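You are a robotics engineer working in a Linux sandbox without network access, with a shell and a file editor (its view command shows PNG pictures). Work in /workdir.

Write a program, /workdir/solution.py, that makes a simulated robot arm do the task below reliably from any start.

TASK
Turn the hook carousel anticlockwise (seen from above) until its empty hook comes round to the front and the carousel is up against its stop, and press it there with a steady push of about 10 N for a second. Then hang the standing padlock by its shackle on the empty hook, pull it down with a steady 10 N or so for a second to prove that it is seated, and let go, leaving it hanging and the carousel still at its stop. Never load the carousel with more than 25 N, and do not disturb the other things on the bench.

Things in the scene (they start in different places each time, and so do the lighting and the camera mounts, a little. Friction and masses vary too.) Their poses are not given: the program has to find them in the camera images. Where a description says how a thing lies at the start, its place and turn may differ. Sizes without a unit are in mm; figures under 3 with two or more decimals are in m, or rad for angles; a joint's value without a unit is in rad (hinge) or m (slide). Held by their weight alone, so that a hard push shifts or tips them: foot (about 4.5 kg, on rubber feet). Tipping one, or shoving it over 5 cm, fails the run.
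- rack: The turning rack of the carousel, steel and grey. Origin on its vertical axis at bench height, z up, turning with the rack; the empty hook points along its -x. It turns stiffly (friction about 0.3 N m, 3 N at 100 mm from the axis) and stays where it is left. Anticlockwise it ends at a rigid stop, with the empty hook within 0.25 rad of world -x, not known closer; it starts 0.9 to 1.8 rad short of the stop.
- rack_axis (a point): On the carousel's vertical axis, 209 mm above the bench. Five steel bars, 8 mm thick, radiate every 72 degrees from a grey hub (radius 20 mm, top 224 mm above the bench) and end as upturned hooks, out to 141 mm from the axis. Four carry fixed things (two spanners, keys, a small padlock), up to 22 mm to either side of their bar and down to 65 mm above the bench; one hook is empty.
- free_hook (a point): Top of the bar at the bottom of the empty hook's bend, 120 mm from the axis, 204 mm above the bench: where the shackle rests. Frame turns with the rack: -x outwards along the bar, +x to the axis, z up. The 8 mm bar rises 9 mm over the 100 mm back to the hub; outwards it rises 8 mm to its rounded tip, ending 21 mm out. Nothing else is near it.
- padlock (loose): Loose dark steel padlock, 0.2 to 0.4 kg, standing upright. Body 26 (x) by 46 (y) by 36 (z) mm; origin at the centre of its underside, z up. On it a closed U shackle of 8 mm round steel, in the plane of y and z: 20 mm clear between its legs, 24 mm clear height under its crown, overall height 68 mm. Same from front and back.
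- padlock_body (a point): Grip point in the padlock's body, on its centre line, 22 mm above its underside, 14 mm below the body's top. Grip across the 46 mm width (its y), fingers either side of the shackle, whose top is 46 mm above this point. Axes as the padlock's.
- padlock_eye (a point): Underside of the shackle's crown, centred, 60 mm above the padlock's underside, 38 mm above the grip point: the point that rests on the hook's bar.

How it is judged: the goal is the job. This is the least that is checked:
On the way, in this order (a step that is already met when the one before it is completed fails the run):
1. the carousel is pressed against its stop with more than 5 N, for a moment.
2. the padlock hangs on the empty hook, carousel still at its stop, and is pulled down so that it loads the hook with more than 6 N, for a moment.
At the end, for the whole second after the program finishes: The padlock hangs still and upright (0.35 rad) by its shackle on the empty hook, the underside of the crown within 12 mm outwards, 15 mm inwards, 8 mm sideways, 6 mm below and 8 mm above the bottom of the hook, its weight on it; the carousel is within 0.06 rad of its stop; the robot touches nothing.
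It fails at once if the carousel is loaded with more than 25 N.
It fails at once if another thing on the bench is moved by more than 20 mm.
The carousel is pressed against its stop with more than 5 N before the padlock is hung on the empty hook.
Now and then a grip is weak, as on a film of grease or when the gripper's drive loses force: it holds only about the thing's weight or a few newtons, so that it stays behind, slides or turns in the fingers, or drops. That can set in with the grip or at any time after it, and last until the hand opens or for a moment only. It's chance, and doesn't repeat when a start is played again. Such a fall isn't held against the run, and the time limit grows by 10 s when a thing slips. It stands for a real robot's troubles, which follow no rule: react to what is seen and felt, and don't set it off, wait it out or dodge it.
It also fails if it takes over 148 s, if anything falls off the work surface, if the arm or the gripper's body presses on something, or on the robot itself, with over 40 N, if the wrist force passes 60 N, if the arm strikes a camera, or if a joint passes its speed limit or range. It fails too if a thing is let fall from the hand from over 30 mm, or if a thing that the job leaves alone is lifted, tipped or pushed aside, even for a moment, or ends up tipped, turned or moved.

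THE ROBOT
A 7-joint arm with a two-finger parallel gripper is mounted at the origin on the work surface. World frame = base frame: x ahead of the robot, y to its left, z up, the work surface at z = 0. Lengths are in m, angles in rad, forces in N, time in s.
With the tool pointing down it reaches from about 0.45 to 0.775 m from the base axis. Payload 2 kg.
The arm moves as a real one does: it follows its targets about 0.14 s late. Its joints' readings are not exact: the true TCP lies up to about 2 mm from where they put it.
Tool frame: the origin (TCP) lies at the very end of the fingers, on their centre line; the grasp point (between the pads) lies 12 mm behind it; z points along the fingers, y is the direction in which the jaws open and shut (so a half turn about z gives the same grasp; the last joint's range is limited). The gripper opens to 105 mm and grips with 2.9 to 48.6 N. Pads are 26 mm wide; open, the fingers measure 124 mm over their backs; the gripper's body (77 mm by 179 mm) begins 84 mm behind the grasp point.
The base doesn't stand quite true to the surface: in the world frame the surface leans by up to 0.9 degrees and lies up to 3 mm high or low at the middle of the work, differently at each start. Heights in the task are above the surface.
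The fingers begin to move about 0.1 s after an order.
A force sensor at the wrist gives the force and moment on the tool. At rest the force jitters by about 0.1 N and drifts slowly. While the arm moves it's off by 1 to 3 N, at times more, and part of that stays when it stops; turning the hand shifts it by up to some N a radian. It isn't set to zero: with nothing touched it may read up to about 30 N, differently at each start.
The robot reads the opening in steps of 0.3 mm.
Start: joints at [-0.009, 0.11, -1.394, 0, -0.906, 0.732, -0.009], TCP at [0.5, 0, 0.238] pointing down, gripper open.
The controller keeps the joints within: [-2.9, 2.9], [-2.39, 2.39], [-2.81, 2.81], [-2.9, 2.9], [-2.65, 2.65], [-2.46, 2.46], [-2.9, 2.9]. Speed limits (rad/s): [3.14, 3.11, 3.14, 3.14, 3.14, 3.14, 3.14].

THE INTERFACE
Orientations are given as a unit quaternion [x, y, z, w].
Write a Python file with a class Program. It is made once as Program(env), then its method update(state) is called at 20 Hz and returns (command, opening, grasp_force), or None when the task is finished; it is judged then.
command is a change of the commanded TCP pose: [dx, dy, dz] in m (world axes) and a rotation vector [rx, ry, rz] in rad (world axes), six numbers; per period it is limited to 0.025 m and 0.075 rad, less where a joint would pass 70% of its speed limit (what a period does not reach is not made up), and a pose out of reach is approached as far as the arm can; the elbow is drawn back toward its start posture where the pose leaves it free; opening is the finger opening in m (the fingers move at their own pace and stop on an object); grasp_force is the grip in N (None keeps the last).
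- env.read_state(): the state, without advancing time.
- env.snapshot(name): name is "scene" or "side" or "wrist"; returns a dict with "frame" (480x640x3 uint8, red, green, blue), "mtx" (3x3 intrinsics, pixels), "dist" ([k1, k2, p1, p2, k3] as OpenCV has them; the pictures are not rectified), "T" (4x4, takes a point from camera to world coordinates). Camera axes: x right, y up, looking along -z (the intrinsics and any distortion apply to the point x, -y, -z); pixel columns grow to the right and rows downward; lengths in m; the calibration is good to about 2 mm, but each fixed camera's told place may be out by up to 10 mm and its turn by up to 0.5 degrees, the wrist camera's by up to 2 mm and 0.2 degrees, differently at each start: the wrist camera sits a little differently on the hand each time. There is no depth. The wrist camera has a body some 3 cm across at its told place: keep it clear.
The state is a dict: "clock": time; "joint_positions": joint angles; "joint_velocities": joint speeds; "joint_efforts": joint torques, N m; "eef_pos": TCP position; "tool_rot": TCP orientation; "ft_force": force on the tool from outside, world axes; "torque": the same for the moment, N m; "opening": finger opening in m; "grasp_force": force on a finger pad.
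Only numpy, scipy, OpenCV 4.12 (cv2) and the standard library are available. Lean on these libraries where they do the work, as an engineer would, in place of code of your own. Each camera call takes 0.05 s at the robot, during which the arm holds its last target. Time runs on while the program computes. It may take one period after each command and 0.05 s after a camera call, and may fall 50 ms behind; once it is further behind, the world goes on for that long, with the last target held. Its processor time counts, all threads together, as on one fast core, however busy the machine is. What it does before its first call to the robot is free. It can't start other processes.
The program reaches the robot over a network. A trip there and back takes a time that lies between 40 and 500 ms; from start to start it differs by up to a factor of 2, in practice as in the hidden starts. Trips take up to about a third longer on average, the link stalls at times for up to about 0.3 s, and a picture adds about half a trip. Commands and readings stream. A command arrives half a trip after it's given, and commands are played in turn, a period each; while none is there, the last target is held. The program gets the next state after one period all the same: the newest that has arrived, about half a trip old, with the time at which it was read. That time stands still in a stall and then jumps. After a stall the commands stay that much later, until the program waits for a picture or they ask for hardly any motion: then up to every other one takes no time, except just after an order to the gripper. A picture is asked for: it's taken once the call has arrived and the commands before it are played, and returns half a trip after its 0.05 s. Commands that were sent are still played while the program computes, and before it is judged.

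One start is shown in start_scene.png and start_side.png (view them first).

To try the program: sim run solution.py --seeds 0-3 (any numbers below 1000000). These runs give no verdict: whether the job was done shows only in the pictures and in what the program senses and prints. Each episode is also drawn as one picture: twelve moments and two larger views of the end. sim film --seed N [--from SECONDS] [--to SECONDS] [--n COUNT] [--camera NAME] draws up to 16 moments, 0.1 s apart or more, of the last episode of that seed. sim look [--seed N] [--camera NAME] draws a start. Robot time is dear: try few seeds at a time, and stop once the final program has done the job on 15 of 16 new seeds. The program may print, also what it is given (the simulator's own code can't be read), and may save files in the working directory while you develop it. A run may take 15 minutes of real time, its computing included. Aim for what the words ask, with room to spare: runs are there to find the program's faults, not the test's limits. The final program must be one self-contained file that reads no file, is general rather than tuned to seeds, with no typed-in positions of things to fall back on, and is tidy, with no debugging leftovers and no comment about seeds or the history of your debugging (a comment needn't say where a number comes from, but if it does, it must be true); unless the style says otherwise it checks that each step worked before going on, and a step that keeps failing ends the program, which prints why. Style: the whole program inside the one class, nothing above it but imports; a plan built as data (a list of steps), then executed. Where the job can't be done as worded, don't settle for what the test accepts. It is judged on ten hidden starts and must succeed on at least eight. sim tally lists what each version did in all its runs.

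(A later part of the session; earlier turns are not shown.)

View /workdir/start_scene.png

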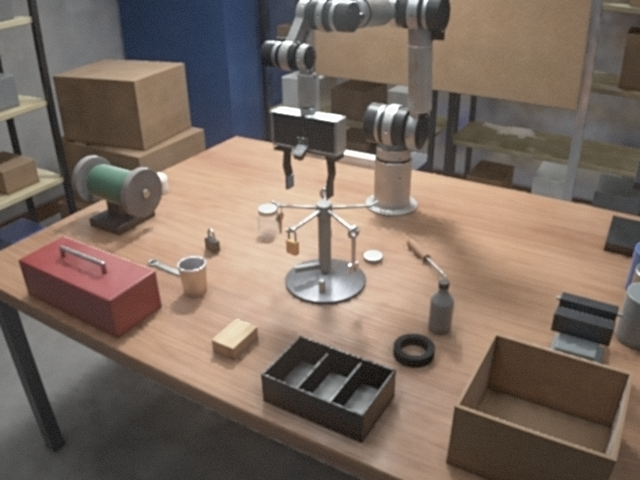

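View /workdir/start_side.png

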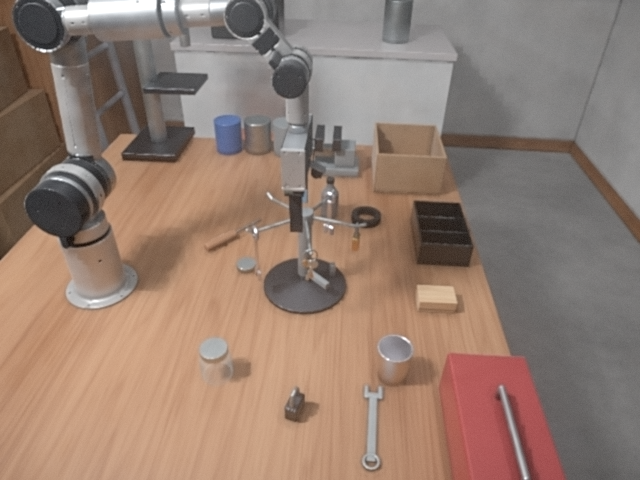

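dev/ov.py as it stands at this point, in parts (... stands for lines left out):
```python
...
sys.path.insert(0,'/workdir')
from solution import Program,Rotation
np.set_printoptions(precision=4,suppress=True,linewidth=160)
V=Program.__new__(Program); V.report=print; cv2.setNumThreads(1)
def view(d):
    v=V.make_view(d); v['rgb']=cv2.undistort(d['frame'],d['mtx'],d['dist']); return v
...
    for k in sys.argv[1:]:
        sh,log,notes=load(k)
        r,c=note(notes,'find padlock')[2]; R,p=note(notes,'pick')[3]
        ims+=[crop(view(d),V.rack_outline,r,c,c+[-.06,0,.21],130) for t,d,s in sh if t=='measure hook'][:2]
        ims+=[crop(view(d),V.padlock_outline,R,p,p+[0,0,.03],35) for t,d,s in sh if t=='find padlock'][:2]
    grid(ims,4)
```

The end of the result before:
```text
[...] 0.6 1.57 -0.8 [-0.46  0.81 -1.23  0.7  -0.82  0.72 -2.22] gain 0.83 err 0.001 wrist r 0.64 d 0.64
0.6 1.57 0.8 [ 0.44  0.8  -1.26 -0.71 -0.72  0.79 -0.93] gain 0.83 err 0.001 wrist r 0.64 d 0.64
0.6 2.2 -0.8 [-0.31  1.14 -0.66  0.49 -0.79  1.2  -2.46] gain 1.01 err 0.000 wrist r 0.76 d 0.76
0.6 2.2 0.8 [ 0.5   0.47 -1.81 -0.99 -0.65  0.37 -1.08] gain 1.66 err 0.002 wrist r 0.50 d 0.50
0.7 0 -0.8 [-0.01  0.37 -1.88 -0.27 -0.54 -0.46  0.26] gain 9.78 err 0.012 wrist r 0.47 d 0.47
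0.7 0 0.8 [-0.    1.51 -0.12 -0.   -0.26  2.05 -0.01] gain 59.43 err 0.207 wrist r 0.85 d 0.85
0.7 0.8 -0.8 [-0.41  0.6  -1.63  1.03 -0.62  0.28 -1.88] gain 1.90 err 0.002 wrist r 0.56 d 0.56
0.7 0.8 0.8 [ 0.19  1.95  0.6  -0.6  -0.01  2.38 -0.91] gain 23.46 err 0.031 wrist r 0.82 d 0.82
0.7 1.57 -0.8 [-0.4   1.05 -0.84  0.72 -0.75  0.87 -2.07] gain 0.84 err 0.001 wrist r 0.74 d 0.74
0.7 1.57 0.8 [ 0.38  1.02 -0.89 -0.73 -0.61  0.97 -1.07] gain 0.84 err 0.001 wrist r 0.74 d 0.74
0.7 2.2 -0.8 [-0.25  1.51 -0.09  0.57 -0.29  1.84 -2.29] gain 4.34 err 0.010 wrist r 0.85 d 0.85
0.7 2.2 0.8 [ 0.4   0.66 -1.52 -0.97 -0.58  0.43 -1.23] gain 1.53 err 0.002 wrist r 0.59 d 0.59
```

```bash
cd /workdir/dev; cat > t12.py <<'E'
from ov import *
ims=[]
for f in sorted(glob.glob('data/r_*'))[:12]:
    sh,log,notes=pickle.load(open(f,'rb'))
    D=[(view(d),s['clock']) for t,d,s in sh if t=='inspect']
    if len(D)<5: continue
    r,c=note(notes,'inspect')[2]
    R,p,s=V.fit([D[0][0],D[1][0]],V.padlock_outline,r,c+r@[.119,0,.144],[.01,.01,.01,.1,.1,.3],(6,4,3,2,1.5))
    out=[]
    for v,t in D[1:5]:
        R2,p2,s=V.fit([v],V.padlock_outline,R,p,[.005,.005,.0001,.001,.001,.1],(3,2,1.5)); out.append(np.r_[1e3*(p2-p)[:2],100*(V.yaw_of(R2)-V.yaw_of(R))])
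    print(f,np.round(out,2).tolist())
    if len(ims)<10: ims+=[crop(v,V.padlock_outline,R,p,p+[0,0,.03],45,380) for v,t in D[:5]]
grid(ims,5)
E
python3 t12.py
```

View /workdir/dev/m.png

```text
data/r_111627.pkl [[0.5, 0.38, -1.64], [0.53, 0.33, -2.22], [0.52, 0.34, -2.53], [0.5, 0.29, -2.06]]
data/r_122040.pkl [[0.18, 0.04, -1.1], [0.25, -0.03, -0.25], [0.25, -0.03, -0.17], [0.28, -0.03, -0.09]]
data/r_163340.pkl [[0.39, 0.27, -0.7], [0.4, 0.31, -0.78], [0.39, 0.27, -0.31], [0.38, 0.28, -0.11]]
data/r_198780.pkl [[0.28, 0.11, -0.58], [0.2, 0.0, -0.43], [0.26, -0.01, -0.26], [0.25, 0.02, -0.5]]
data/r_253618.pkl [[0.09, -0.0, -1.15], [0.04, -0.14, -0.89], [0.07, -0.03, -0.77], [0.09, -0.0, -0.67]]
data/r_278924.pkl [[0.28, 0.11, -0.89], [0.28, 0.14, -0.64], [0.3, 0.14, -0.59], [0.25, 0.06, -0.89]]
data/r_314370.pkl [[0.22, -0.08, -0.37], [0.22, -0.08, -0.08], [0.23, -0.02, 0.09], [0.23, 0.01, -0.28]]
data/r_380532.pkl [[0.37, 0.17, -0.67], [0.38, 0.08, -0.84], [0.38, -0.0, -0.82], [0.4, 0.06, -0.8]]
data/r_637936.pkl [[0.03, -0.07, -0.92], [-0.0, -0.07, -0.92], [0.02, -0.06, -0.78], [0.01, -0.05, -0.86]]
data/r_9841.pkl [[-0.19, 0.02, -0.56], [-0.13, 0.0, -0.73], [-0.14, 0.02, -0.53], [-0.15, 0.14, -0.61]]
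```

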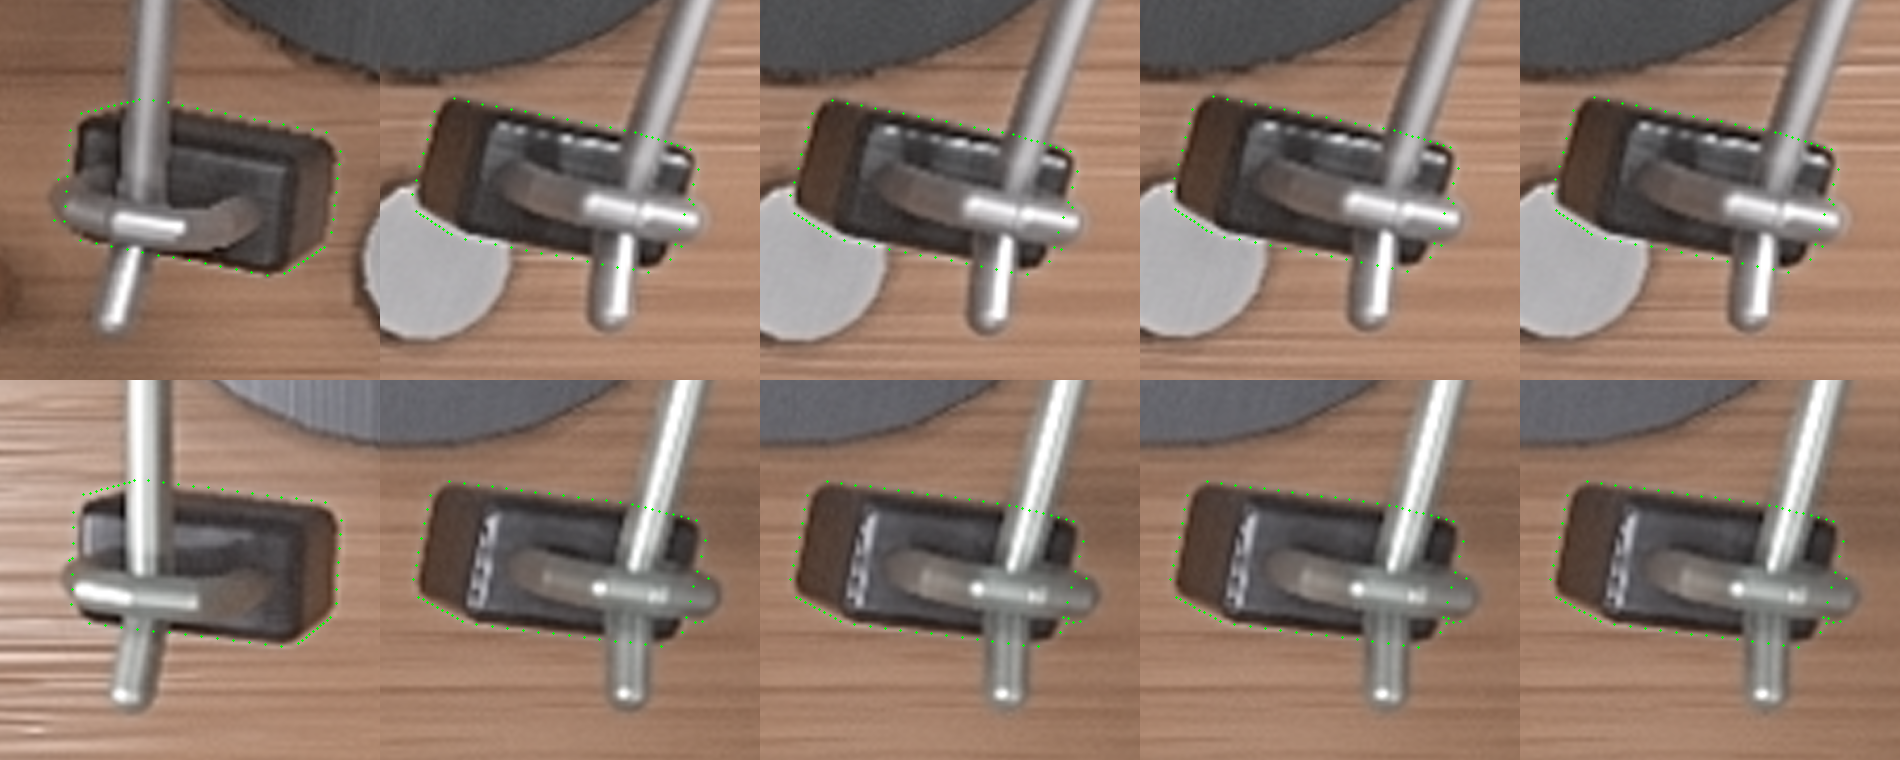

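```bash
cd /workdir; cp solution.py dev/sol_v1.py; cat > solution.py <<'E'
import itertools

import cv2
import numpy as np
from scipy.optimize import least_squares
from scipy.spatial import cKDTree
from scipy.spatial.transform import Rotation


class Program:
    """Turn the carousel to its stop, press it there, and hang the padlock on its empty hook.

    Every step of the plan is a generator that yields one arm command per period and returns
    None if it worked, or else the reason why not.

    The link is too slow to regulate a force with the stiff arm, so the gripper limits both
    forces: a weakly driven finger yields at the stop, and a light grip slides under the pull.

    A hand pose is [x, y, z, yaw, pitch, roll] of the TCP. With zero angles the fingers point
    down, the jaws close along y and the wrist camera is on the +x side. A thing's pose is
    (rotation matrix, position).
    """

    PERIOD = 0.05
    TIME_LIMIT, SLIP_ALLOWANCE = 148.0, 10.0
    FORCE = 10.0
    FIRM_GRIP, THREADING_GRIP, LIGHT_GRIP, LEAST_GRIP = 40.0, 12.0, 8.0, 3.0
    UP = np.array([0.0, 0.0, 1.0])
    SAFE_HEIGHT = 0.26

    # Robot. The boxes are the hand above the fingertips: x from, x to, half width, z from, z to.
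    TOOL_DOWN = np.diag([-1.0, 1.0, -1.0])
    SHOULDER, WRIST_LENGTH = np.array([0.0, 0.0, 0.27]), 0.327
    PAD_DEPTH, CAMERA_AHEAD, JAW_PLAY = 0.012, 0.077, 0.018
    HAND_BOXES = ((-0.039, 0.039, 0.090, 0.096, 0.190), (0.039, 0.095, 0.030, 0.125, 0.195),
                  (-0.045, 0.045, 0.045, 0.190, 0.380))

    # Rack frame: origin on the axis at bench height, x along the empty hook.
    ROD = 0.004
    BAR = ((0.020, 0.209), (0.120, 0.200), (0.137, 0.208))
    SPACING = 2 * np.pi / 5
    STOP_RANGE = (np.pi - 0.25, np.pi + 0.25)
    START_RANGE = (STOP_RANGE[0] - 1.8, STOP_RANGE[1] - 0.9)
    PUSH_HEIGHT = 0.190
    SEAT = (0.119, 0.204)
    # Radius and height of the padlock's eye, and its lean, which follows the slope of the tip.
    THREADING = ((0.180, 0.223, 0.2), (0.150, 0.223, 0.2), (0.137, 0.220, 0.2),
                 (0.128, 0.216, 0.2), (0.119, 0.212, 0.0))

    # Padlock frame: origin at the centre of the underside, shackle in the y-z plane.
    BODY = np.array([0.026, 0.046, 0.036])
    BEVEL = 0.002
    SHACKLE = ((-0.014, 0.036), (-0.014, 0.050), (-0.010, 0.060), (0.0, 0.064),
               (0.010, 0.060), (0.014, 0.050), (0.014, 0.036))
    GRIP_HEIGHT, EYE_HEIGHT, FULL_HEIGHT = 0.022, 0.060, 0.068
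    # The ways it rests (standing, flat, on its side): ZYX angles, origin height, yaws to try.
    RESTS = (((0, 0, 0), 0.0, 10), ((0, np.pi / 2, 0), 0.013, 20), ((np.pi / 2, 0, np.pi / 2), 0.023, 20))

    # Share of blue taken from red to tell each thing from the wooden bench. A whole share
    # hides the highlights on the bars; half a share keeps the padlock darker than pale things.
    BLUE_SHARE = {"rack": 1.0, "padlock": 0.5}

    def __init__(self, env):
        cv2.setNumThreads(1)
        self.env = env
        self.states = [env.read_state()]
        self.pose = self.measured_pose()
        self.opening, self.grip = self.state["opening"], self.LIGHT_GRIP
        self.outlines = {"rack": self.rack_outline, "padlock": self.padlock_outline}
        self.views = []             # every picture of the bench so far
        self.search_views = []      # those that show the padlock where it is now
        self.rack = self.stop = None
        self.push_radius = 0.100
        self.padlock = self.expected = self.grasp = self.obstacles = None
        self.slipped = False
        self.rear_row = self.weight = self.unloaded = None
        self.sag = 0.0
        self.plan = [
            # name, action, tries, step to go back to when it fails
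            ("survey", self.survey, 3, "survey"),
            ("turn", self.turn_rack, 3, "survey"),
            ("press", self.press_rack, 3, "turn"),
            ("measure hook", self.measure_hook, 3, "survey"),
            ("find padlock", self.find_padlock, 4, "find padlock"),
            ("choose grasp", self.choose_grasp, 5, "find padlock"),
            ("pick", self.pick, 4, "find padlock"),
            ("carry", self.carry, 3, "find padlock"),
            ("thread", self.thread, 3, "measure hook"),
            ("seat", self.seat, 2, "measure hook"),
            ("pull", self.pull, 4, "pull"),
            ("let go", self.let_go, 2, "let go"),
            ("check stop", self.check_stop, 3, "check stop"),
            ("check padlock", self.check_padlock, 2, "find padlock"),
            ("check stillness", self.check_stillness, 8, "check stillness"),
        ]
        self.runner = self.execute()

    def update(self, state):
        self.states = self.states[-9:] + [state]
        if state["clock"] > self.TIME_LIMIT + self.slipped * self.SLIP_ALLOWANCE - 3.0:
            self.report("giving up: out of time")
            return None
        command = next(self.runner, None)
        return None if command is None else (command, self.opening, self.grip)

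    def execute(self):
        names = [step[0] for step in self.plan]
        failures = dict.fromkeys(names, 0)
        index = 0
        while index < len(self.plan):
            name, action, tries, fallback = self.plan[index]
            trouble = yield from action()
            if trouble is None:
                index += 1
                continue
            failures[name] += 1
            if failures[name] >= tries:
                self.report(f"giving up, '{name}' keeps failing: {trouble}")
                return
            self.report(f"'{name}': {trouble}; back to '{fallback}'")
            index = names.index(fallback)
        self.report("done: the padlock hangs still on the hook and the carousel is at its stop")

    def report(self, text):
        print(f"{self.state['clock']:6.1f} s  {text}")

    # ------------------------------------------------------------ steps: the carousel

    def survey(self):
        views = yield from self.look_over_bench()
        rot, pos, score = self.spot_rack(views)
        if score < 0.3:
            return "no carousel in sight"
        last = self.START_RANGE[1] if self.rack is None else self.STOP_RANGE[1] + 0.1
        angles = (self.yaw_of(rot) + self.SPACING * np.arange(5)) % (2 * np.pi)
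        angles = angles[(angles > self.START_RANGE[0] - 0.05) & (angles < last + 0.05)]
        if len(angles) > 1:
            views = views + [(yield from self.look_down_at(pos + 0.08 * self.heading(angles.mean()), 0.40))]
        angle = min(angles, key=lambda a: self.hook_load(views, pos, a))
        self.rack = (rot @ self.about_z(angle - self.yaw_of(rot)), pos)
        self.report(f"carousel at {pos.round(3)}, empty hook at {angle:.2f} rad")
        return None

    def turn_rack(self):
        """Sweep the empty hook's bar round with one pad, until that finger is forced open."""
        gap, angle = 0.032, self.yaw_of(self.rack[0])
        yield from self.rise()
        self.opening = gap
        yield from self.move([self.at_bar(angle, 0, self.SAFE_HEIGHT), self.at_bar(angle, 0, 0.225)], speed=[0.3, 0.08])
        self.grip = 0.36 * self.FORCE
        yield from self.settle()
        if (yield from self.move([self.at_bar(angle, 0)], speed=0.05, until=self.bump_guard(5.0))):
            return "the fingers landed on something"

        def yielded():
            return self.state["opening"] > gap + 0.003

        near = max(angle, self.STOP_RANGE[0] - 0.05)
        arc = np.r_[np.linspace(angle, near, 30), np.linspace(near, self.STOP_RANGE[1] + 0.2, 20)[1:]]
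        yield from self.move([self.at_bar(a, gap / 2 - self.ROD) for a in arc], speed=0.04,
                             spin=np.where(arc <= near, 0.4, 0.14), until=yielded)
        yield from self.settle()
        hand, stopped = self.measured_pose(), yielded()
        bar = hand[:3] + (self.state["opening"] / 2 - self.ROD) * self.heading(hand[3] + np.pi / 2)
        angle = self.bearing(bar - self.rack[1] - self.PUSH_HEIGHT * self.rack[0][:, 2])
        self.rack = (self.rack[0] @ self.about_z(angle - self.yaw_of(self.rack[0])), self.rack[1])
        yield from self.set_fingers(self.state["opening"] + 0.008)
        if not stopped or angle < self.STOP_RANGE[0] - 0.08:
            return "no stop was felt where it should be"
        self.stop = angle
        self.report(f"stop felt at {angle:.2f} rad")
        return None

    def press_rack(self):
        """Close one pad on the bar. The fingers are coupled, so it pushes with twice the set grip."""
        gap = 0.030
        yield from self.move([self.at_bar(self.stop, gap / 2 - self.ROD, self.PUSH_HEIGHT + 0.002)], speed=0.04, spin=0.4)
        self.opening, self.grip = gap + 0.010, self.LEAST_GRIP
        yield from self.settle()
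        zero, against = self.force(), self.heading(self.stop - np.pi / 2)
        self.opening = gap - 0.014
        yield from self.wait(0.4)
        # Dragging the pad down a little weights the stand, which keeps its feet from sliding.
        yield from self.move([self.raised(self.pose, -0.003)], speed=0.006)
        yield from self.wait(0.3)
        self.grip = 0.5 * self.FORCE
        push = yield from self.hold_steady(lambda: (self.force() - zero) @ against)
        yield from self.set_fingers(gap + 0.012)
        if push is None:
            return "the push against the stop did not hold steady"
        self.report(f"pressed against the stop with {push:.1f} N")
        return None

    def measure_hook(self):
        views = yield from self.look_at_hook()
        rot, pos, score = self.fit_rack(views, self.stop, self.rack[1])
        if score < 0.3 or abs(self.yaw_of(rot) - self.stop) > 0.07:
            return "the hook is not seen at the stop"
        if self.hook_load(views, pos, self.yaw_of(rot)) > 0.06:
            return "the hook at the front is not empty"
        self.rack, self.stop = (rot, pos), self.yaw_of(rot)
        return None

    # ------------------------------------------------------------ steps: the padlock

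    def find_padlock(self):
        if self.expected is None:
            views = self.search_views or (yield from self.look_over_bench())
            found = self.spot_padlock(views)
            self.search_views = []
            if found is None:
                return "no padlock in sight"
            self.expected = self.middle_of(*found[:2])
        spot, self.expected = self.expected, None
        yaw = np.arctan2(spot[1], spot[0]) / 2
        outward = np.copysign(1, spot[1] - self.rack[1][1]) * self.heading(yaw + np.pi / 2)
        beside_rack = np.linalg.norm((spot - self.rack[1])[:2]) < 0.2
        views = []
        for offset in (-0.1, 0.2) if beside_rack else (-0.24, 0.12):
            views.append((yield from self.look_down_at(spot + offset * outward, self.SAFE_HEIGHT, yaw)))
        found = self.spot_padlock(views, near=spot)
        if found is None or found[2] < 0.45:
            return "the padlock is not clearly seen"
        self.padlock = found[:2]
        self.obstacles = self.map_obstacles()
        self.report(f"padlock {'standing' if self.standing() else 'lying'} at {found[1].round(3)}")
        return None

    def choose_grasp(self):
        """Find the grasp for hanging. If there is none, move or right the padlock first."""
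        rot, pos = self.padlock
        if self.standing():
            grasps = [self.holding_at(pos + self.GRIP_HEIGHT * self.UP, yaw, 0.0) for yaw in self.yaws_across(rot[:, 1])]
            grasps = [grasp for grasp in grasps if self.clearance(grasp, self.BODY[1]) > 0.004]
            if grasps:
                self.grasp = min(grasps, key=lambda grasp: abs(grasp[3]))
                return None
        transfer = self.plan_transfer()
        if transfer is None:
            return "there is no room to grip the padlock"
        return (yield from self.transfer(*transfer))

    def pick(self):
        self.expected = self.middle_of(*self.padlock)
        self.opening, self.grip = self.BODY[1] + self.JAW_PLAY, self.LIGHT_GRIP
        yield from self.move([self.raised(self.grasp, 0.25), self.raised(self.grasp, 0.06)])
        yield from self.settle()
        empty = self.force()
        trouble = yield from self.take_hold(self.grasp, self.BODY[1])
        if trouble:
            return trouble
        self.rear_row = self.rear_edge_row(self.take_view())
        yield from self.move([self.raised(self.grasp, 0.04)], speed=0.08)
        yield from self.settle()
        self.weight = float(np.clip((empty - self.force())[2], 2.0, 4.0))
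        if not self.holding() or self.weak():
            yield from self.put_back()
            return "the grip did not hold the padlock"
        return None

    def carry(self):
        """Take the padlock round the rack to the front of the hook, and see if it slid on the way."""
        self.sag = 0.0
        path = self.way_round(self.at_hook(*self.THREADING[0]))
        yield from self.move(path, speed=0.22, until=lambda: not self.holding())
        yield from self.settle()
        if self.holding():
            self.sag = self.seen_sag()
            if self.sag:
                self.slipped = True
                self.report(f"the padlock slid {1000 * self.sag:.0f} mm in the fingers")
            if self.sag < 0.012:
                return None
        yield from self.put_back()
        return "the padlock slipped"

    def thread(self):
        path = [self.at_hook(*point) for point in self.THREADING]
        if self.sag:
            yield from self.move(path[:1], speed=0.05)
            yield from self.settle()
        self.grip = self.THREADING_GRIP
        self.unloaded = self.force()[2] + self.weight
        bumped, outward = self.bump_guard(3.5), self.rack[0][:, 0]

        def blocked():
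            before_tip = (self.state["eef_pos"] - path[2][:3]) @ outward > 0
            return before_tip and (bumped() or not self.holding())

        if (yield from self.move(path[1:], speed=[0.03, 0.014, 0.014, 0.014], spin=0.2, until=blocked)):
            yield from self.withdraw()
            return "the shackle did not pass freely over the tip"
        yield from self.settle()
        return None

    def seat(self):
        """Lower the padlock until the hook takes its weight."""
        def seated():
            return self.holding() and self.pull_force() > -0.3 * self.weight

        self.grip = 0.5 * self.FORCE
        if not (yield from self.move([self.raised(self.pose, -0.016)], speed=0.004, until=seated)):
            yield from self.settle()
            if not seated():
                yield from self.withdraw()
                return "the hook did not take the padlock's weight"
        return None

    def pull(self):
        """Pull down with a grip that slides at the wanted force; take a new grip if it cannot."""
        for attempt in range(4):
            yield from self.move([self.raised(self.pose, -0.0015)], speed=0.004)
            yield from self.wait(0.9)
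            force = self.pull_force()
            if abs(force - self.FORCE) < 1.0 or (attempt >= 2 and force < 0.4 * self.FORCE):
                break
            if attempt or force > 0.6 * self.FORCE:
                self.grip = float(np.clip(self.grip * self.FORCE / max(force, 1.0), self.LEAST_GRIP, self.LIGHT_GRIP))
        force = (yield from self.hold_steady(self.pull_force)) if force > 0.7 * self.FORCE else None
        if force is not None:
            self.report(f"pulled down with {force:.1f} N")
            return None
        self.sag, self.grip = 0.0, self.LEAST_GRIP
        yield from self.set_fingers(self.BODY[1] + self.JAW_PLAY)
        yield from self.move([self.at_hook(*self.SEAT)], speed=0.03)
        yield from self.settle()
        self.unloaded = self.force()[2]
        yield from self.set_fingers(0.0)
        self.grip = 0.5 * self.FORCE
        return "the grip did not hold a steady pull"

    def let_go(self):
        wide = self.BODY[1] + 0.022
        self.grip = self.LEAST_GRIP
        yield from self.wait(0.3)
        yield from self.set_fingers(wide)
        if self.state["opening"] < wide - 0.005:
            return "the fingers did not open"
        yield from self.move([self.raised(self.pose, 0.04), self.raised(self.pose, 0.11)], speed=[0.06, 0.2])
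        return None

    def check_stop(self):
        views = yield from self.look_at_hook()
        rot, pos, score = self.fit_rack(views, self.stop, self.rack[1])
        if score < 0.25:
            self.rack = self.spot_rack(views)[:2]
            turns = np.round((self.stop - self.yaw_of(self.rack[0])) / self.SPACING)
            rot, pos, score = self.fit_rack(views, self.yaw_of(self.rack[0]) + turns * self.SPACING, self.rack[1])
            if score < 0.25:
                return "the carousel is not clearly seen"
        self.rack = (rot, pos)
        if self.stop - self.yaw_of(rot) < 0.03:
            return None
        self.push_radius = 0.075  # clear of the hanging padlock
        trouble = yield from self.turn_rack()
        return trouble or "the carousel had left its stop and was turned back"

    def check_padlock(self):
        rack_rot, rack_pos = self.rack
        origin = rack_pos + rack_rot @ [self.SEAT[0], 0, self.SEAT[1] - self.EYE_HEIGHT]
        rot, pos, score = self.fit(self.views[-2:], "padlock", rack_rot, origin, [.01, .01, .01, .1, .1, .3], (9, 6, 4, 3, 2, 1.5))
        offset = rack_rot.T @ (pos + self.EYE_HEIGHT * rot[:, 2] - rack_pos) - [self.SEAT[0], 0, self.SEAT[1]]
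        if score > 0.35 and np.all(np.abs(offset) < [0.011, 0.007, 0.006]) and rot[2, 2] > np.cos(0.3):
            self.padlock = (rot, pos)
            self.report(f"padlock hangs {(1000 * offset).round(1)} mm from the bottom of the hook")
            return None
        self.slipped, self.expected, self.search_views = True, None, []
        yield np.zeros(6)
        return "the padlock is not seen hanging in the hook's bend"

    def check_stillness(self):
        corners = []
        for pause in (0.05, 0.1, 0.2):
            yield from self.wait(pause)
            rot, pos, _ = self.fit([self.take_view()], "padlock", *self.padlock, [.005, .005, .0001, .001, .001, .1], (4, 2, 1.5))
            corners.append(pos + rot[:, 1] * self.BODY[1] / 2)
        return "the padlock still swings" if np.ptp(corners, axis=0).max() > 0.0008 else None

    # ------------------------------------------------------------ gripping and recovery

    def take_hold(self, grasp, width):
        """Go in to the grasp and grip firmly, anew if the pads do not report the ordered force."""
        if (yield from self.move([grasp], speed=0.06, until=self.bump_guard(5.0))):
            yield from self.move([self.backed(grasp, 0.07)], speed=0.1)
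            return "the fingers landed on something"
        yield from self.settle()
        for _ in range(3):
            yield from self.set_fingers(0.0)
            self.grip = self.FIRM_GRIP
            yield from self.wait_for(lambda: not self.weak(), 1.2)
            if self.holding(width) and not self.weak():
                return None
            self.slipped = self.slipped or self.weak()
            self.report(f"poor grip: {self.state['grasp_force']:.0f} N at {1000 * self.state['opening']:.0f} mm")
            self.grip = self.LIGHT_GRIP
            yield from self.set_fingers(width + self.JAW_PLAY)
        yield from self.move([self.backed(grasp, 0.07)], speed=0.1)
        return "the fingers did not get a firm hold"

    def withdraw(self):
        yield from self.move([self.at_hook(*point) for point in self.THREADING[::-1]
                              if (self.at_hook(*point) - self.pose)[:3] @ self.rack[0][:, 0] > 0], speed=0.03, spin=0.3)
        yield from self.settle()
        yield from self.put_back()

    def put_back(self):
        """Stand whatever the fingers still hold back where it was picked up, and let go."""
        self.slipped, self.search_views = True, []
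        if self.empty_handed():
            self.expected = self.expected if self.pose[2] < 0.08 else None
            return
        if self.pose[2] > 0.08:
            yield from self.move(self.way_round(self.raised(self.grasp, 0.08)), speed=0.2, until=self.empty_handed)
            yield from self.settle()
            if self.empty_handed():
                self.expected = None
                return
        # Held by its shackle, it must stay below the fingertips. A light grip lets the bench push it up.
        self.grip = self.LIGHT_GRIP
        yield from self.move([self.raised(self.grasp, 0.0 if self.holding() else 0.032)], speed=0.05)
        yield from self.settle()
        yield from self.set_fingers(self.BODY[1] + self.JAW_PLAY)

    def transfer(self, grasp, place, width):
        """Move the padlock from one grasp pose to another; returns what became of it."""
        self.expected, self.search_views = self.middle_of(*self.padlock), []
        self.opening, self.grip = width + self.JAW_PLAY, self.LIGHT_GRIP
        yield from self.move(self.way_in(grasp), spin=0.8)
        yield from self.settle()
        trouble = yield from self.take_hold(grasp, width)
        if trouble:
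            yield from self.move(self.way_in(grasp)[:1], speed=0.2)
            return trouble
        way_out = self.way_in(grasp)[::-1]
        yield from self.move([self.raised(grasp, 0.01)] + way_out + self.way_in(place), speed=[0.05, 0.1, 0.25, 0.25, 0.25], spin=0.8)
        self.expected = None if self.empty_handed() else place[:3]
        if self.expected is not None:
            yield from self.move([self.raised(place, 0.008), place], speed=[0.1, 0.03])
            self.grip = self.LIGHT_GRIP
            yield from self.settle()
            yield from self.set_fingers(width + self.JAW_PLAY)
        yield from self.move(self.way_in(place)[::-1], speed=[0.12, 0.3])
        return "the padlock had to be moved first" if self.expected is not None else "the padlock fell while being moved"

    # ------------------------------------------------------------ grasp planning

    def standing(self):
        return self.padlock[0][2, 2] > 0.9

    def yaws_across(self, axis):
        """The two hand yaws at which the jaws close along a level axis."""
        return (self.bearing(axis) + np.array([0.5, 1.5]) * np.pi + np.pi) % (2 * np.pi) - np.pi

    def plan_transfer(self):
        """(grasp, place, width): right a lying padlock if there is room, else move it into the open."""
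        rot, pos = self.padlock
        lying = not self.standing()
        floor = pos[2] - (np.abs(rot[2, :2]) @ self.BODY[:2] / 2 if lying else 0.0)
        options = []
        for axis in np.flatnonzero(np.abs(rot[2]) < 0.5):
            width = self.FULL_HEIGHT if axis == 2 else self.BODY[axis]
            point = pos + rot[:, 2] * (width / 2 if axis == 2 else 0.024)
            point[2] = max(point[2], floor + 0.022)
            for yaw in self.yaws_across(rot[:, axis]):
                if lying and axis < 2:
                    # Lean over the shackle by 45 degrees, then as far the other way: a quarter turn.
                    lean = np.sign(rot[:, 2] @ self.heading(yaw)) * np.pi / 4
                    options.append((-1.0, point, yaw, lean, -lean, 0.024, width))
                options += [(abs(lean), point, yaw, lean, lean, point[2] - floor, width) for lean in (0, -0.35, 0.35, -0.7, 0.7)]
        spots = self.open_spots()
        for _, point, yaw, lean, end_lean, height, width in sorted(options, key=lambda option: option[0]):
            grasp = self.holding_at(point, yaw, lean)
            if self.clearance(grasp, width) < 0.004:
                continue
            places = []
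            for spot, end_yaw in itertools.product(spots, np.linspace(-np.pi, np.pi, 16, endpoint=False)):
                # If it is still lying, its shackle must point away from the rack to be righted next.
                away = self.heading(self.bearing(spot) + np.copysign(np.pi / 2, spot[1] - self.rack[1][1]))
                if lying and lean == end_lean and self.about_z(end_yaw - yaw) @ rot[:, 2] @ away < 0.9:
                    continue
                place = self.holding_at(spot + (floor + height + 0.002) * self.UP, end_yaw, end_lean)
                room = self.clearance(place, width)
                if room > 0.01:
                    places.append((min(room, 0.04) - 0.005 * abs(end_yaw - yaw) - 0.03 * np.linalg.norm(spot - pos), place))
            if places:
                return grasp, max(places, key=lambda place: place[0])[1], width
        return None

    def open_spots(self):
        """A few places in easy reach that lie farthest from everything on the bench."""
        spots = np.array([r * self.heading(a) for r in np.arange(0.46, 0.6, 0.04) for a in np.arange(-0.9, 0.91, 0.06)])
        room = cKDTree(self.obstacles[:, :2]).query(spots[:, :2])[0]
        room = np.minimum(room, np.linalg.norm((spots - self.rack[1])[:, :2], axis=1) - 0.2)
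        chosen = []
        for spot in spots[np.argsort(-room)]:
            if len(chosen) < 4 and all(np.linalg.norm(spot - other) > 0.08 for other in chosen):
                chosen.append(spot)
        return chosen

    def in_reach(self, pose):
        """False near the arm's limits, and where the hand would line up with the forearm."""
        back, azimuth = self.turn_of(pose).apply(self.UP), np.arctan2(pose[1], pose[0])
        wrist = pose[:3] + self.WRIST_LENGTH * back - self.SHOULDER
        outward, sideways, _ = self.about_z(-azimuth) @ back
        return (np.linalg.norm(wrist[:2]) > 0.25 and np.linalg.norm(wrist) < 0.82
                and abs(pose[3] - azimuth) < (2.2 if pose[4] else 2.7) and (outward > -0.37 or abs(sideways) > 0.45))

    def clearance(self, grasp, width):
        """Least distance from the open hand to an obstacle on its way in; -1 if out of reach."""
        over, back = self.way_in(grasp)
        if not (self.in_reach(grasp) and self.in_reach(over)):
            return -1.0
        jaw = (width + self.JAW_PLAY) / 2
        boxes = np.array(self.HAND_BOXES + ((-0.014, 0.014, jaw + 0.012, 0.0, 0.04), (-0.014, 0.014, jaw + 0.035, 0.04, 0.096)))
        low, high = boxes[:, [0, 2, 3]] * [1, -1, 1], boxes[:, [1, 2, 4]]
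        turn = self.turn_of(grasp).as_matrix()
        near = self.obstacles[np.linalg.norm((self.obstacles - back[:3])[:, :2], axis=1) < (0.33 if grasp[4] else 0.17)]
        room = 0.05
        for pose in [grasp, (grasp + back) / 2, *np.linspace(back, over, 4)[:-1]]:
            points = ((near - pose[:3]) @ turn)[:, None]
            room = np.linalg.norm(points - np.clip(points, low, high), axis=-1).min(initial=room)
        return room

    def map_obstacles(self):
        """Points on the rack, and points that no picture shows as bare bench, bar the padlock's."""
        cells = np.mgrid[0.2:0.9:0.01, -0.65:0.65:0.01].reshape(2, -1).T
        cells = cells[np.linalg.norm(cells - self.middle_of(*self.padlock)[:2], axis=1) > 0.042]
        grid = np.array([np.c_[cells, np.full(len(cells), z)] for z in np.arange(0.01, 0.16, 0.02)])
        seen, bare = 0, 0
        for view in self.views[:2] + self.views[2:][-4:]:
            pixels = self.project(view, grid)
            clear = self.sample(view["clear"], pixels) > 0.99
            seen, bare = seen + clear, bare + (clear & (self.sample(view["wood"], pixels) > 0.5))
        filled = (seen >= 2) & (bare == 0)
        rot, pos = self.rack
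        filled[1:, np.linalg.norm(cells - pos[:2], axis=1) < 0.16] = False
        filled = np.logical_or.accumulate(filled[::-1])[::-1]
        bar = np.array([[r, 0, z] for r in np.arange(0, 0.142, 0.01) for z in (0.196, 0.213)])
        load = np.array(list(itertools.product((0.110, 0.130), (-0.022, 0, 0.022), np.arange(0.065, 0.226, 0.02))))
        arms = [(np.vstack([bar, load]) if k else bar) @ (rot @ self.about_z(k * self.SPACING)).T + pos for k in range(5)]
        return np.vstack([grid[filled]] + arms)

    # ------------------------------------------------------------ poses

    @staticmethod
    def heading(angle):
        return np.array([np.cos(angle), np.sin(angle), 0.0])

    @staticmethod
    def bearing(vector):
        return float(np.arctan2(vector[1], vector[0]) % (2 * np.pi))

    def yaw_of(self, rot):
        return self.bearing(rot[:, 0])

    @staticmethod
    def about_z(angle):
        return Rotation.from_rotvec([0, 0, angle]).as_matrix()

    @staticmethod
    def turn_of(pose):
        return Rotation.from_euler("ZYX", pose[3:])

    @staticmethod
    def middle_of(rot, pos):
        return pos + 0.028 * rot[:, 2]

    @staticmethod
    def raised(pose, height):
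        return pose + [0, 0, height, 0, 0, 0]

    def backed(self, pose, distance):
        return pose + np.r_[self.turn_of(pose).apply(distance * self.UP), 0, 0, 0]

    def holding_at(self, point, yaw, lean):
        """Hand pose with the middle of the pads at point."""
        return self.backed(np.r_[point, yaw, lean, 0], -self.PAD_DEPTH)

    def at_bar(self, angle, lead, height=PUSH_HEIGHT):
        """Hand astride a bar that points along angle, shifted anticlockwise by lead."""
        rot, pos = self.rack
        spot = pos + height * rot[:, 2] + self.push_radius * self.heading(angle) + lead * self.heading(angle + np.pi / 2)
        lean = np.interp(np.linalg.norm(spot[:2]), [0.73, 0.78], [0.0, 0.3])  # spares the arm its full stretch
        return np.r_[spot, angle - np.pi, lean, 0]

    def at_hook(self, radius, height, lean=0.0):
        """Hand pose that puts the held padlock's eye at this point along the empty hook."""
        rot, pos = self.rack
        eye = np.r_[pos + rot @ [radius, 0, height], self.yaw_of(rot) - np.pi, lean, 0]
        return self.backed(eye, self.GRIP_HEIGHT - self.PAD_DEPTH - self.EYE_HEIGHT + self.sag)

    def way_in(self, grasp):
        back = self.backed(grasp, 0.07)
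        return [self.raised(back, self.SAFE_HEIGHT + 0.02 - back[2]), back]

    def way_round(self, goal):
        """Waypoints to goal that keep the fingers outside the circle of the hooks."""
        axis, height = self.rack[1] * [1, 1, 0], max(self.pose[2], goal[2])
        ends = np.array([[np.linalg.norm((p[:3] - axis)[:2]), self.bearing(p[:3] - axis), *p[3:]] for p in (self.pose, goal)])
        path = [np.r_[axis + max(radius, 0.2) * self.heading(angle) + height * self.UP, turn]
                for radius, angle, *turn in np.linspace(*ends, 12)[1:-1]]
        return [self.raised(self.pose, height - self.pose[2]), *path, self.raised(goal, height - goal[2]), goal]

    # ------------------------------------------------------------ sensing

    @property
    def state(self):
        return self.states[-1]

    def measured_pose(self):
        turn = Rotation.from_quat(self.state["tool_rot"]) * Rotation.from_matrix(self.TOOL_DOWN)
        return np.r_[self.state["eef_pos"], turn.as_euler("ZYX")]

    def force(self, count=6):
        return np.median([state["ft_force"] for state in self.states[-count:]], axis=0)

    def pull_force(self):
        return self.force(3)[2] - self.unloaded

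    def bump_guard(self, limit):
        zero = self.force()
        return lambda: np.linalg.norm(self.force(3) - zero) > limit

    def holding(self, width=BODY[1]):
        return abs(self.state["opening"] - width) < 0.003

    def empty_handed(self):
        return self.state["opening"] < 0.006

    def weak(self):
        return self.state["grasp_force"] < 0.6 * self.grip

    def seen_sag(self):
        """How far the padlock has slid down since it was gripped; 0 if too little to tell."""
        row = self.rear_edge_row(self.take_view())
        if row is None or self.rear_row is None or self.rear_row - row < 2.5:
            return 0.0
        return 0.00095 * (self.rear_row - row)

    def hold_steady(self, reading):
        """Keep still until reading has been near the wanted force for over a second; its mean."""
        run = []
        for _ in range(round(3.5 / self.PERIOD)):
            yield np.zeros(6)
            value = reading()
            run = run + [(self.state["clock"], value)] if abs(value - self.FORCE) < 2.0 else []
            if run and run[-1][0] - run[0][0] > 1.2:
                return float(np.mean([value for _, value in run]))
        return None

    # ------------------------------------------------------------ motion

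    def wait(self, seconds):
        yield from self.wait_for(lambda: False, seconds)

    def wait_for(self, condition, seconds):
        for _ in range(round(seconds / self.PERIOD)):
            yield np.zeros(6)
            if condition():
                return

    def move(self, waypoints, speed=0.3, spin=1.0, until=None):
        """Go smoothly through the waypoints; True if until() cut the move short."""
        points = np.vstack([self.pose, *waypoints])
        legs = np.diff(points, axis=0)
        spans = np.maximum(np.linalg.norm(legs[:, :3], axis=1) / speed, np.linalg.norm(legs[:, 3:], axis=1) / spin)
        times = np.r_[0, np.cumsum(spans + 1e-6)]
        window = np.hanning(9 if np.max(speed) > 0.05 else 5)[1:-1]
        ticks = self.PERIOD * np.arange(2 - len(window), times[-1] / self.PERIOD + len(window))
        path = [np.convolve(np.interp(ticks, times, column), window / window.sum(), "valid") for column in points.T]
        for pose in np.transpose(path):
            if until is not None and until():
                return True
            turn = self.turn_of(pose) * self.turn_of(self.pose).inv()
            command, self.pose = np.r_[pose[:3] - self.pose[:3], turn.as_rotvec()], pose
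            yield command
        return False

    def settle(self):
        """Wait until the readings, which lag behind the commands, show the arm at rest."""
        def error():
            return np.linalg.norm(self.state["eef_pos"] - self.pose[:3])

        def resting():
            old = self.states[-4]
            return self.state["clock"] - old["clock"] > 0.1 and np.linalg.norm(self.state["eef_pos"] - old["eef_pos"]) < 0.0004

        yield from self.wait(0.3)
        yield from self.wait_for(lambda: resting() and error() < 0.0015, 0.9)
        if error() >= 0.0015 or not resting():
            yield from self.wait_for(resting, 1.0)
        if resting() and error() > 0.008:  # the controller left out part of a move: make it up
            goal, self.pose = self.pose, self.measured_pose()
            yield from self.move([goal], speed=0.05, spin=0.3)
            yield from self.wait(1.0)

    def set_fingers(self, opening):
        """Order an opening and wait until the fingers have reached it or have closed on something."""
        closing, self.opening = opening < self.state["opening"], opening

        def done():
            pressing = closing and all(state["grasp_force"] > 1.5 for state in self.states[-3:])
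            return pressing or abs(self.state["opening"] - opening) < 0.0015

        yield from self.wait_for(done, 2.5)

    def rise(self):
        if self.pose[2] < self.SAFE_HEIGHT:
            yield from self.move([self.raised(self.pose, self.SAFE_HEIGHT - self.pose[2])], speed=0.2)

    def look_down_at(self, spot, height, yaw=0.0):
        """A picture with the wrist camera above spot, as near as the arm gets."""
        yield from self.rise()
        self.opening = 0.0
        place = (spot - self.CAMERA_AHEAD * self.heading(yaw))[:2]
        place *= np.clip(np.linalg.norm(place), 0.28, 0.73) / np.linalg.norm(place)
        yield from self.move([np.r_[place, height, yaw, 0, 0]], spin=0.9)
        yield from self.wait(0.3)
        self.views.append(self.take_view())
        return self.views[-1]

    def look_over_bench(self):
        ahead = 0.56 - 0.03 * (len(self.views) % 3)  # a repeated look is taken from a little elsewhere
        self.search_views = []
        for side in (-0.17, 0.17):
            self.search_views.append((yield from self.look_down_at(np.array([ahead, side, 0.0]), 0.43)))
        return self.search_views

    def look_at_hook(self):
        views = []
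        for side in (-0.12, 0.12):
            spot = self.rack[1] + 0.07 * self.heading(self.stop) + [0, side, 0]
            views.append((yield from self.look_down_at(spot, 0.31)))
        if self.search_views:
            self.search_views = self.search_views + views
        return views

    # ------------------------------------------------------------ vision

    def take_view(self):
        return self.make_view(self.env.snapshot("wrist"))

    def make_view(self, shot):
        """A rectified wrist picture with its projection and the maps that the fits work on."""
        mtx, pose = np.asarray(shot["mtx"]), np.asarray(shot["T"])
        rgb = cv2.undistort(shot["frame"], mtx, np.asarray(shot["dist"])).astype(np.float32)
        rgb = cv2.GaussianBlur(rgb, (0, 0), 0.7)
        grey = cv2.cvtColor(rgb, cv2.COLOR_RGB2GRAY)

        def against_bench(image):
            return image / np.median(image[:250:4, ::4])

        tones = {thing: against_bench(rgb[..., 0] - share * rgb[..., 2]) for thing, share in self.BLUE_SHARE.items()}
        slopes = {thing: np.dstack([cv2.Sobel(tone, -1, 1, 0, scale=1 / 8), cv2.Sobel(tone, -1, 0, 1, scale=1 / 8)])
                  for thing, tone in tones.items()}
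        clear = np.zeros_like(grey)  # the part of the picture that the shut hand leaves free
        clear[3:375, 3:-3] = 1
        clear[250:, 290:485] = 0
        return {"P": mtx @ np.diag([1.0, -1.0, -1.0]) @ np.linalg.inv(pose)[:3], "eye": pose[:3, 3], "focal": mtx[0, 0],
                "grey": grey, "wood": against_bench((rgb[..., 0] - rgb[..., 2]) / (grey + 20)),
                "tones": tones, "slopes": slopes, "clear": clear}

    @staticmethod
    def project(view, points):
        h = points @ view["P"][:, :3].T + view["P"][:, 3]
        return h[..., :2] / h[..., 2:]

    @staticmethod
    def sample(image, pixels):
        return cv2.remap(image, pixels.astype(np.float32), None, cv2.INTER_LINEAR)

    @staticmethod
    def rear_edge_row(view):
        """Row at which the bench begins behind the held padlock, between finger and camera bracket."""
        first, profile = 305, view["tones"]["rack"][305:356, 292:325].max(axis=1)
        if profile.max() < 0.4:
            return None
        return first + int(np.argmax(profile > 0.55 * profile.max()))

    @staticmethod
    def rod_outline(path, eye, radius, step):
        """Points on both flanks of a bent round rod, and tangents that run round its outline."""
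        points, tangents = [], []
        for a, b in zip(path[:-1], path[1:]):
            n = max(2, int(np.linalg.norm(b - a) / step))
            axis = a + np.outer((np.arange(n) + 0.5) / n, b - a)
            side = np.cross(b - a, a - eye)
            side *= radius / np.linalg.norm(side)
            points += [axis + side, axis - side]
            tangents += [np.tile(b - a, (n, 1)), np.tile(a - b, (n, 1))]
        return np.vstack(points), np.vstack(tangents)

    def rack_outline(self, eye):
        parts = []
        for k in range(5):
            out = self.heading(k * self.SPACING)
            path = np.array([r * out + z * self.UP for r, z in self.BAR])
            parts.append(self.rod_outline(path, eye, self.ROD, 0.005))
            end = np.cross(np.cross(out, self.UP), path[-1] - eye)
            end *= np.sign(end @ out) * self.ROD / np.linalg.norm(end)
            parts.append((np.tile(path[-1] + end, (3, 1)), np.tile(np.cross(path[-1] - eye, end), (3, 1))))
        return tuple(np.vstack(part) for part in zip(*parts))

    def padlock_outline(self, eye):
        half = self.BODY / 2
        core, centre = half - self.BEVEL, half[2] * self.UP
        seen = eye - centre
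        parts = []
        for i, sj, sk in itertools.product(range(3), (1, -1), (1, -1)):
            j, k = (i + 1) % 3, (i + 2) % 3
            if (sj * seen[j] > core[j]) != (sk * seen[k] > core[k]):  # just one face at this edge is in sight
                edge = np.zeros((2, 3))
                edge[:, i], edge[:, j], edge[:, k] = (-core[i], core[i]), sj * core[j], sk * core[k]
                points, tangents = self.rod_outline(edge + centre, eye, self.BEVEL, 0.003)
                outer = (points - centre - edge[0]) @ edge.mean(axis=0) > 0
                parts.append((points[outer], tangents[outer]))
        points, tangents = self.rod_outline(np.array([[0, y, z] for y, z in self.SHACKLE]), eye, self.ROD, 0.003)
        slabs = (np.array([-half, half]) - seen)[:, None] / (points - eye + 1e-12)
        off_body = slabs.min(axis=0).max(axis=1) > slabs.max(axis=0).min(axis=1)
        parts.append((points[off_body], tangents[off_body]))
        return tuple(np.vstack(part) for part in zip(*parts))

    def contour(self, view, thing, rot, pos):
        """Model points on a thing's outline, their pixels, and the outward normals there."""
        points, tangents = self.outlines[thing](rot.T @ (view["eye"] - pos))
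        world = points @ rot.T + pos
        pixels = self.project(view, world)
        along = self.project(view, world + 0.01 * tangents @ rot.T) - pixels
        return points, pixels, along[:, ::-1] * [1, -1] / np.linalg.norm(along, axis=1, keepdims=True)

    def edge_strength(self, view, thing, pixels, normals):
        slope = self.sample(view["slopes"][thing], pixels)
        across = slope[..., 0] * normals[..., 0] + slope[..., 1] * normals[..., 1]
        along = slope[..., 0] * normals[..., 1] - slope[..., 1] * normals[..., 0]
        return np.maximum(across - np.abs(along), 0) / 0.1

    def match(self, views, thing, rot, pos, shifts=((0.0, 0.0, 0.0),)):
        """For each shift of the pose, how well the outline lies on steel-to-wood edges (0 to 1)."""
        total, count, size = 0.0, 0.0, 0
        for view in views:
            _, pixels, normals = self.contour(view, thing, rot, pos)
            pixels = pixels + (self.project(view, pos + shifts) - self.project(view, pos))[:, None]
            clear = self.sample(view["clear"], pixels)
            total += (clear * np.tanh(self.edge_strength(view, thing, pixels, normals))).sum(axis=1)
            count += clear.sum(axis=1)
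            size += pixels.shape[1]
        return total / np.maximum(count, size / len(views))

    def fit(self, views, thing, rot, pos, leeway, reaches):
        """Pull a pose onto the picture edges, searching ever fewer pixels away; (rot, pos, score).

        leeway is how far the pose may be out along and about x, y and z. A seventh unknown takes
        up the fraction of a pixel by which blur makes dark things look slimmer.
        """
        leeway, change = np.asarray(leeway), np.zeros(7)

        def posed(c):
            return Rotation.from_rotvec(c[3:6] * leeway[3:]).as_matrix() @ rot, pos + c[:3] * leeway[:3]

        def misfit(c, pairs):
            r, p = posed(c)
            return np.concatenate([weights * (((self.project(view, points @ r.T + p) - edges) * normals).sum(axis=1) + 0.3 * c[6])
                                   for view, points, edges, normals, weights in pairs] + [c])

        for reach in reaches:
            offsets = np.arange(-reach, reach + 0.01, 0.25)
            pairs = []
            for view in views:
                points, pixels, normals = self.contour(view, thing, *posed(change))
                lines = pixels[:, None] + offsets[:, None] * normals[:, None]
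                strength = self.edge_strength(view, thing, lines, normals[:, None]) * np.exp(-0.4 * (offsets / reach) ** 2)
                weights = np.tanh(strength.max(axis=1)) * (self.sample(view["clear"], lines).min(axis=1) > 0.99)
                pairs.append((view, points, lines[np.arange(len(lines)), strength.argmax(axis=1)], normals, weights))
            change = least_squares(misfit, change, args=(pairs,), loss="soft_l1", f_scale=0.5, max_nfev=6).x
        return *posed(change), float(self.match(views, thing, *posed(change))[0])

    def fit_rack(self, views, angle, pos):
        return self.fit(views, "rack", self.about_z(angle), pos, [.01, .01, .01, .002, .002, .1], (12, 8, 5, 3, 2, 1.5))

    def spot_rack(self, views):
        """Search the plane of the bars for a five-armed star of steel."""
        cell, corner, size = 0.0025, np.array([0.25, -0.45]), (280, 360)
        plane = np.array([[cell, 0, corner[0]], [0, cell, corner[1]], [0, 0, 0.205], [0, 0, 1]])
        steel = 0
        for view in views:
            tone, clear = (cv2.warpPerspective(image, view["P"] @ plane, size, flags=cv2.INTER_LINEAR | cv2.WARP_INVERSE_MAP)
                           for image in (view["tones"]["rack"], view["clear"]))
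            steel = steel + clear * np.tanh((cv2.GaussianBlur(tone, (0, 0), 3) - tone) / 0.15)
        arm = int(self.BAR[-1][0] / cell)
        guesses = []
        for angle in np.arange(24) * self.SPACING / 24:
            star = np.zeros((2 * arm + 1, 2 * arm + 1), np.float32)
            for k in range(5):
                tip = np.rint(arm + arm * self.heading(angle + k * self.SPACING)[:2]).astype(int)
                cv2.line(star, (arm, arm), tip.tolist(), 1.0, 2)
            _, value, _, at = cv2.minMaxLoc(cv2.filter2D(steel, -1, star / star.sum(), borderType=cv2.BORDER_CONSTANT))
            guesses.append((value, angle, np.append(corner + cell * np.array(at), 0.0)))
        _, angle, pos = max(guesses, key=lambda guess: guess[0])
        return self.fit_rack(views, angle, pos)

    def hook_load(self, views, pos, angle):
        """Strength of the edges on both sides of a hook's bend: high where something hangs on it."""
        out, side = self.heading(angle), self.heading(angle + np.pi / 2)
        spots = np.array([[pos + r * out + s * side + 0.205 * self.UP for r in np.arange(0.108, 0.132, 0.001)]
                          for s in (-0.010, -0.008, 0.008, 0.010)])
        values = []
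        for view in views:
            pixels = self.project(view, spots)
            if self.sample(view["clear"], pixels).min() > 0.99:
                values.append(np.linalg.norm(self.sample(view["slopes"]["rack"], pixels), axis=-1).max(axis=1).min())
        return float(np.mean(values)) if values else np.inf

    @staticmethod
    def blob_spots(view):
        """Where on the bench the dark or grey blobs of about the padlock's size are."""
        grey = view["grey"]
        dark = grey < 0.62 * cv2.resize(cv2.medianBlur(grey[::4, ::4].astype(np.uint8), 31), grey.shape[::-1])
        spots = []
        for mask in (dark | (view["wood"] < 0.4), dark):
            mask = cv2.morphologyEx((mask * view["clear"]).astype(np.uint8), cv2.MORPH_CLOSE, np.ones((3, 3), np.uint8))
            _, _, stats, centres = cv2.connectedComponentsWithStats(cv2.morphologyEx(mask, cv2.MORPH_OPEN, np.ones((4, 4), np.uint8)))
            for stat, centre in zip(stats[1:], centres[1:]):
                ray = np.linalg.solve(view["P"][:, :3], [*centre, 1.0])
                depth = (0.02 - view["eye"][2]) / ray[2]
                spot, scale = (view["eye"] + depth * ray) * [1, 1, 0], depth / view["focal"]
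                if 3e-4 < stat[4] * scale ** 2 < 50e-4 and max(stat[2:4]) * scale < 0.11 and np.linalg.norm(spot) < 0.8:
                    spots.append(spot)
        return spots

    def spot_padlock(self, views, near=None):
        """The best fit of the padlock at any blob; it can be lying only once it has slipped."""
        spots = [] if near is None else [near * [1, 1, 0]]
        for spot in itertools.chain(*map(self.blob_spots, views)):
            wanted = np.linalg.norm((spot - self.rack[1])[:2]) > 0.1 if near is None else np.linalg.norm((spot - near)[:2]) < 0.08
            if wanted and all(np.linalg.norm(spot - other) > 0.010 for other in spots):
                spots.append(spot)
        shifts = np.mgrid[-0.015:0.016:0.003, -0.015:0.016:0.003, 0:1].reshape(3, -1).T
        fits = []
        for angles, height, count in self.RESTS if self.slipped else self.RESTS[:1]:
            turns = [self.about_z(k * np.pi / 10) @ Rotation.from_euler("ZYX", angles).as_matrix() for k in range(count)]
            guesses = []
            for spot in spots:
                seeing = [view for view in views if self.sample(view["clear"], self.project(view, spot)[None, None]).item() > 0] or views
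                for rot in turns:
                    pos = spot - self.middle_of(rot, 0.0) * [1, 1, 0] + height * self.UP
                    scores = self.match(seeing, "padlock", rot, pos, shifts)
                    guesses.append((scores.max(), rot, pos + shifts[scores.argmax()]))
            fits += [self.fit(views, "padlock", rot, pos, [.01, .01, .005, .005, .005, .2], (5, 3, 2, 1.5))
                     for _, rot, pos in sorted(guesses, key=lambda guess: -guess[0])[:3]]
        return max(fits, key=lambda fit: fit[2], default=None)
E
cd dev; python3 - <<'E'
s=open('ov.py').read()
s=s.replace("V=Program.__new__(Program); V.report=print;","""class _E:
    def read_state(s): return dict(clock=0,opening=.1,eef_pos=np.zeros(3),tool_rot=[0,1,0,0])
V=Program(_E());""").replace("V.rack_outline","'rack'").replace("V.padlock_outline","'padlock'")
open('ov.py','w').write(s)
E
cat > t13.py <<'E'
from ov import *
np.set_printoptions(precision=3)
ims=[]
for f in sorted(glob.glob('data/r_*')):
    sh,log,notes=pickle.load(open(f,'rb'))
    g=lambda tag:[view(d) for t,d,s in sh if t==tag]
    S=g('survey'); H=g('measure hook')[:2]; F=g('find padlock'); F=F[4:6] if '122040' in f else F[:2]
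    r,c,s=V.spot_rack(S[:2]); a=V.yaw_of(r)
    print(f,'survey %.2f'%s,np.array(sorted(V.hook_load(S,c,a+k*V.SPACING) for k in range(5))))
    r,c,s=V.fit_rack(H,V.yaw_of(note(notes,'find padlock')[2][0]),c); V.rack=(r,c); V.stop=V.yaw_of(r)
    t=time.process_time(); A=V.spot_padlock(S[:2]+H); t1=time.process_time(); B=V.spot_padlock(F,near=V.middle_of(*A[:2])); t2=time.process_time()
    V.padlock=B[:2]; V.views=S[:2]+H+F; V.obstacles=V.map_obstacles(); t3=time.process_time()
    cl=[(round(y,2),round(V.clearance(V.holding_at(B[1]+[0,0,.022],y,0),.046),3)) for y in V.yaws_across(B[0][:,1]).tolist()]
    V.slipped=True; C=V.spot_padlock(F,near=V.middle_of(*A[:2])); V.slipped=False
    print('   load %.3f'%V.hook_load(H,c,V.stop),A[1],'%.2f'%A[2],B[1],'%.2f'%B[2],note(notes,'pick')[3][1],C[0][2,2]>.9,np.array(cl).ravel(),np.array([t1-t,t2-t1,t3-t2]),V.rear_edge_row(g('pick')[-1]),V.rear_edge_row(g('carry')[-1]))
    im=np.full((400,660,3),255,np.uint8); px=lambda p:(int(330-p[1]*500),int(470-p[0]*500))
    for p in V.obstacles[np.argsort(V.obstacles[:,2])]: cv2.circle(im,px(p),2,(200-int(p[2]*800),200-int(p[2]*800),int(p[2]*1100)),-1)
    cv2.circle(im,px(B[1]),8,(0,200,0),2)
    for p in V.open_spots(): cv2.circle(im,px(p),5,(255,0,0),2)
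    ims.append(im)
grid(ims,3)
E
python3 t13.py
```

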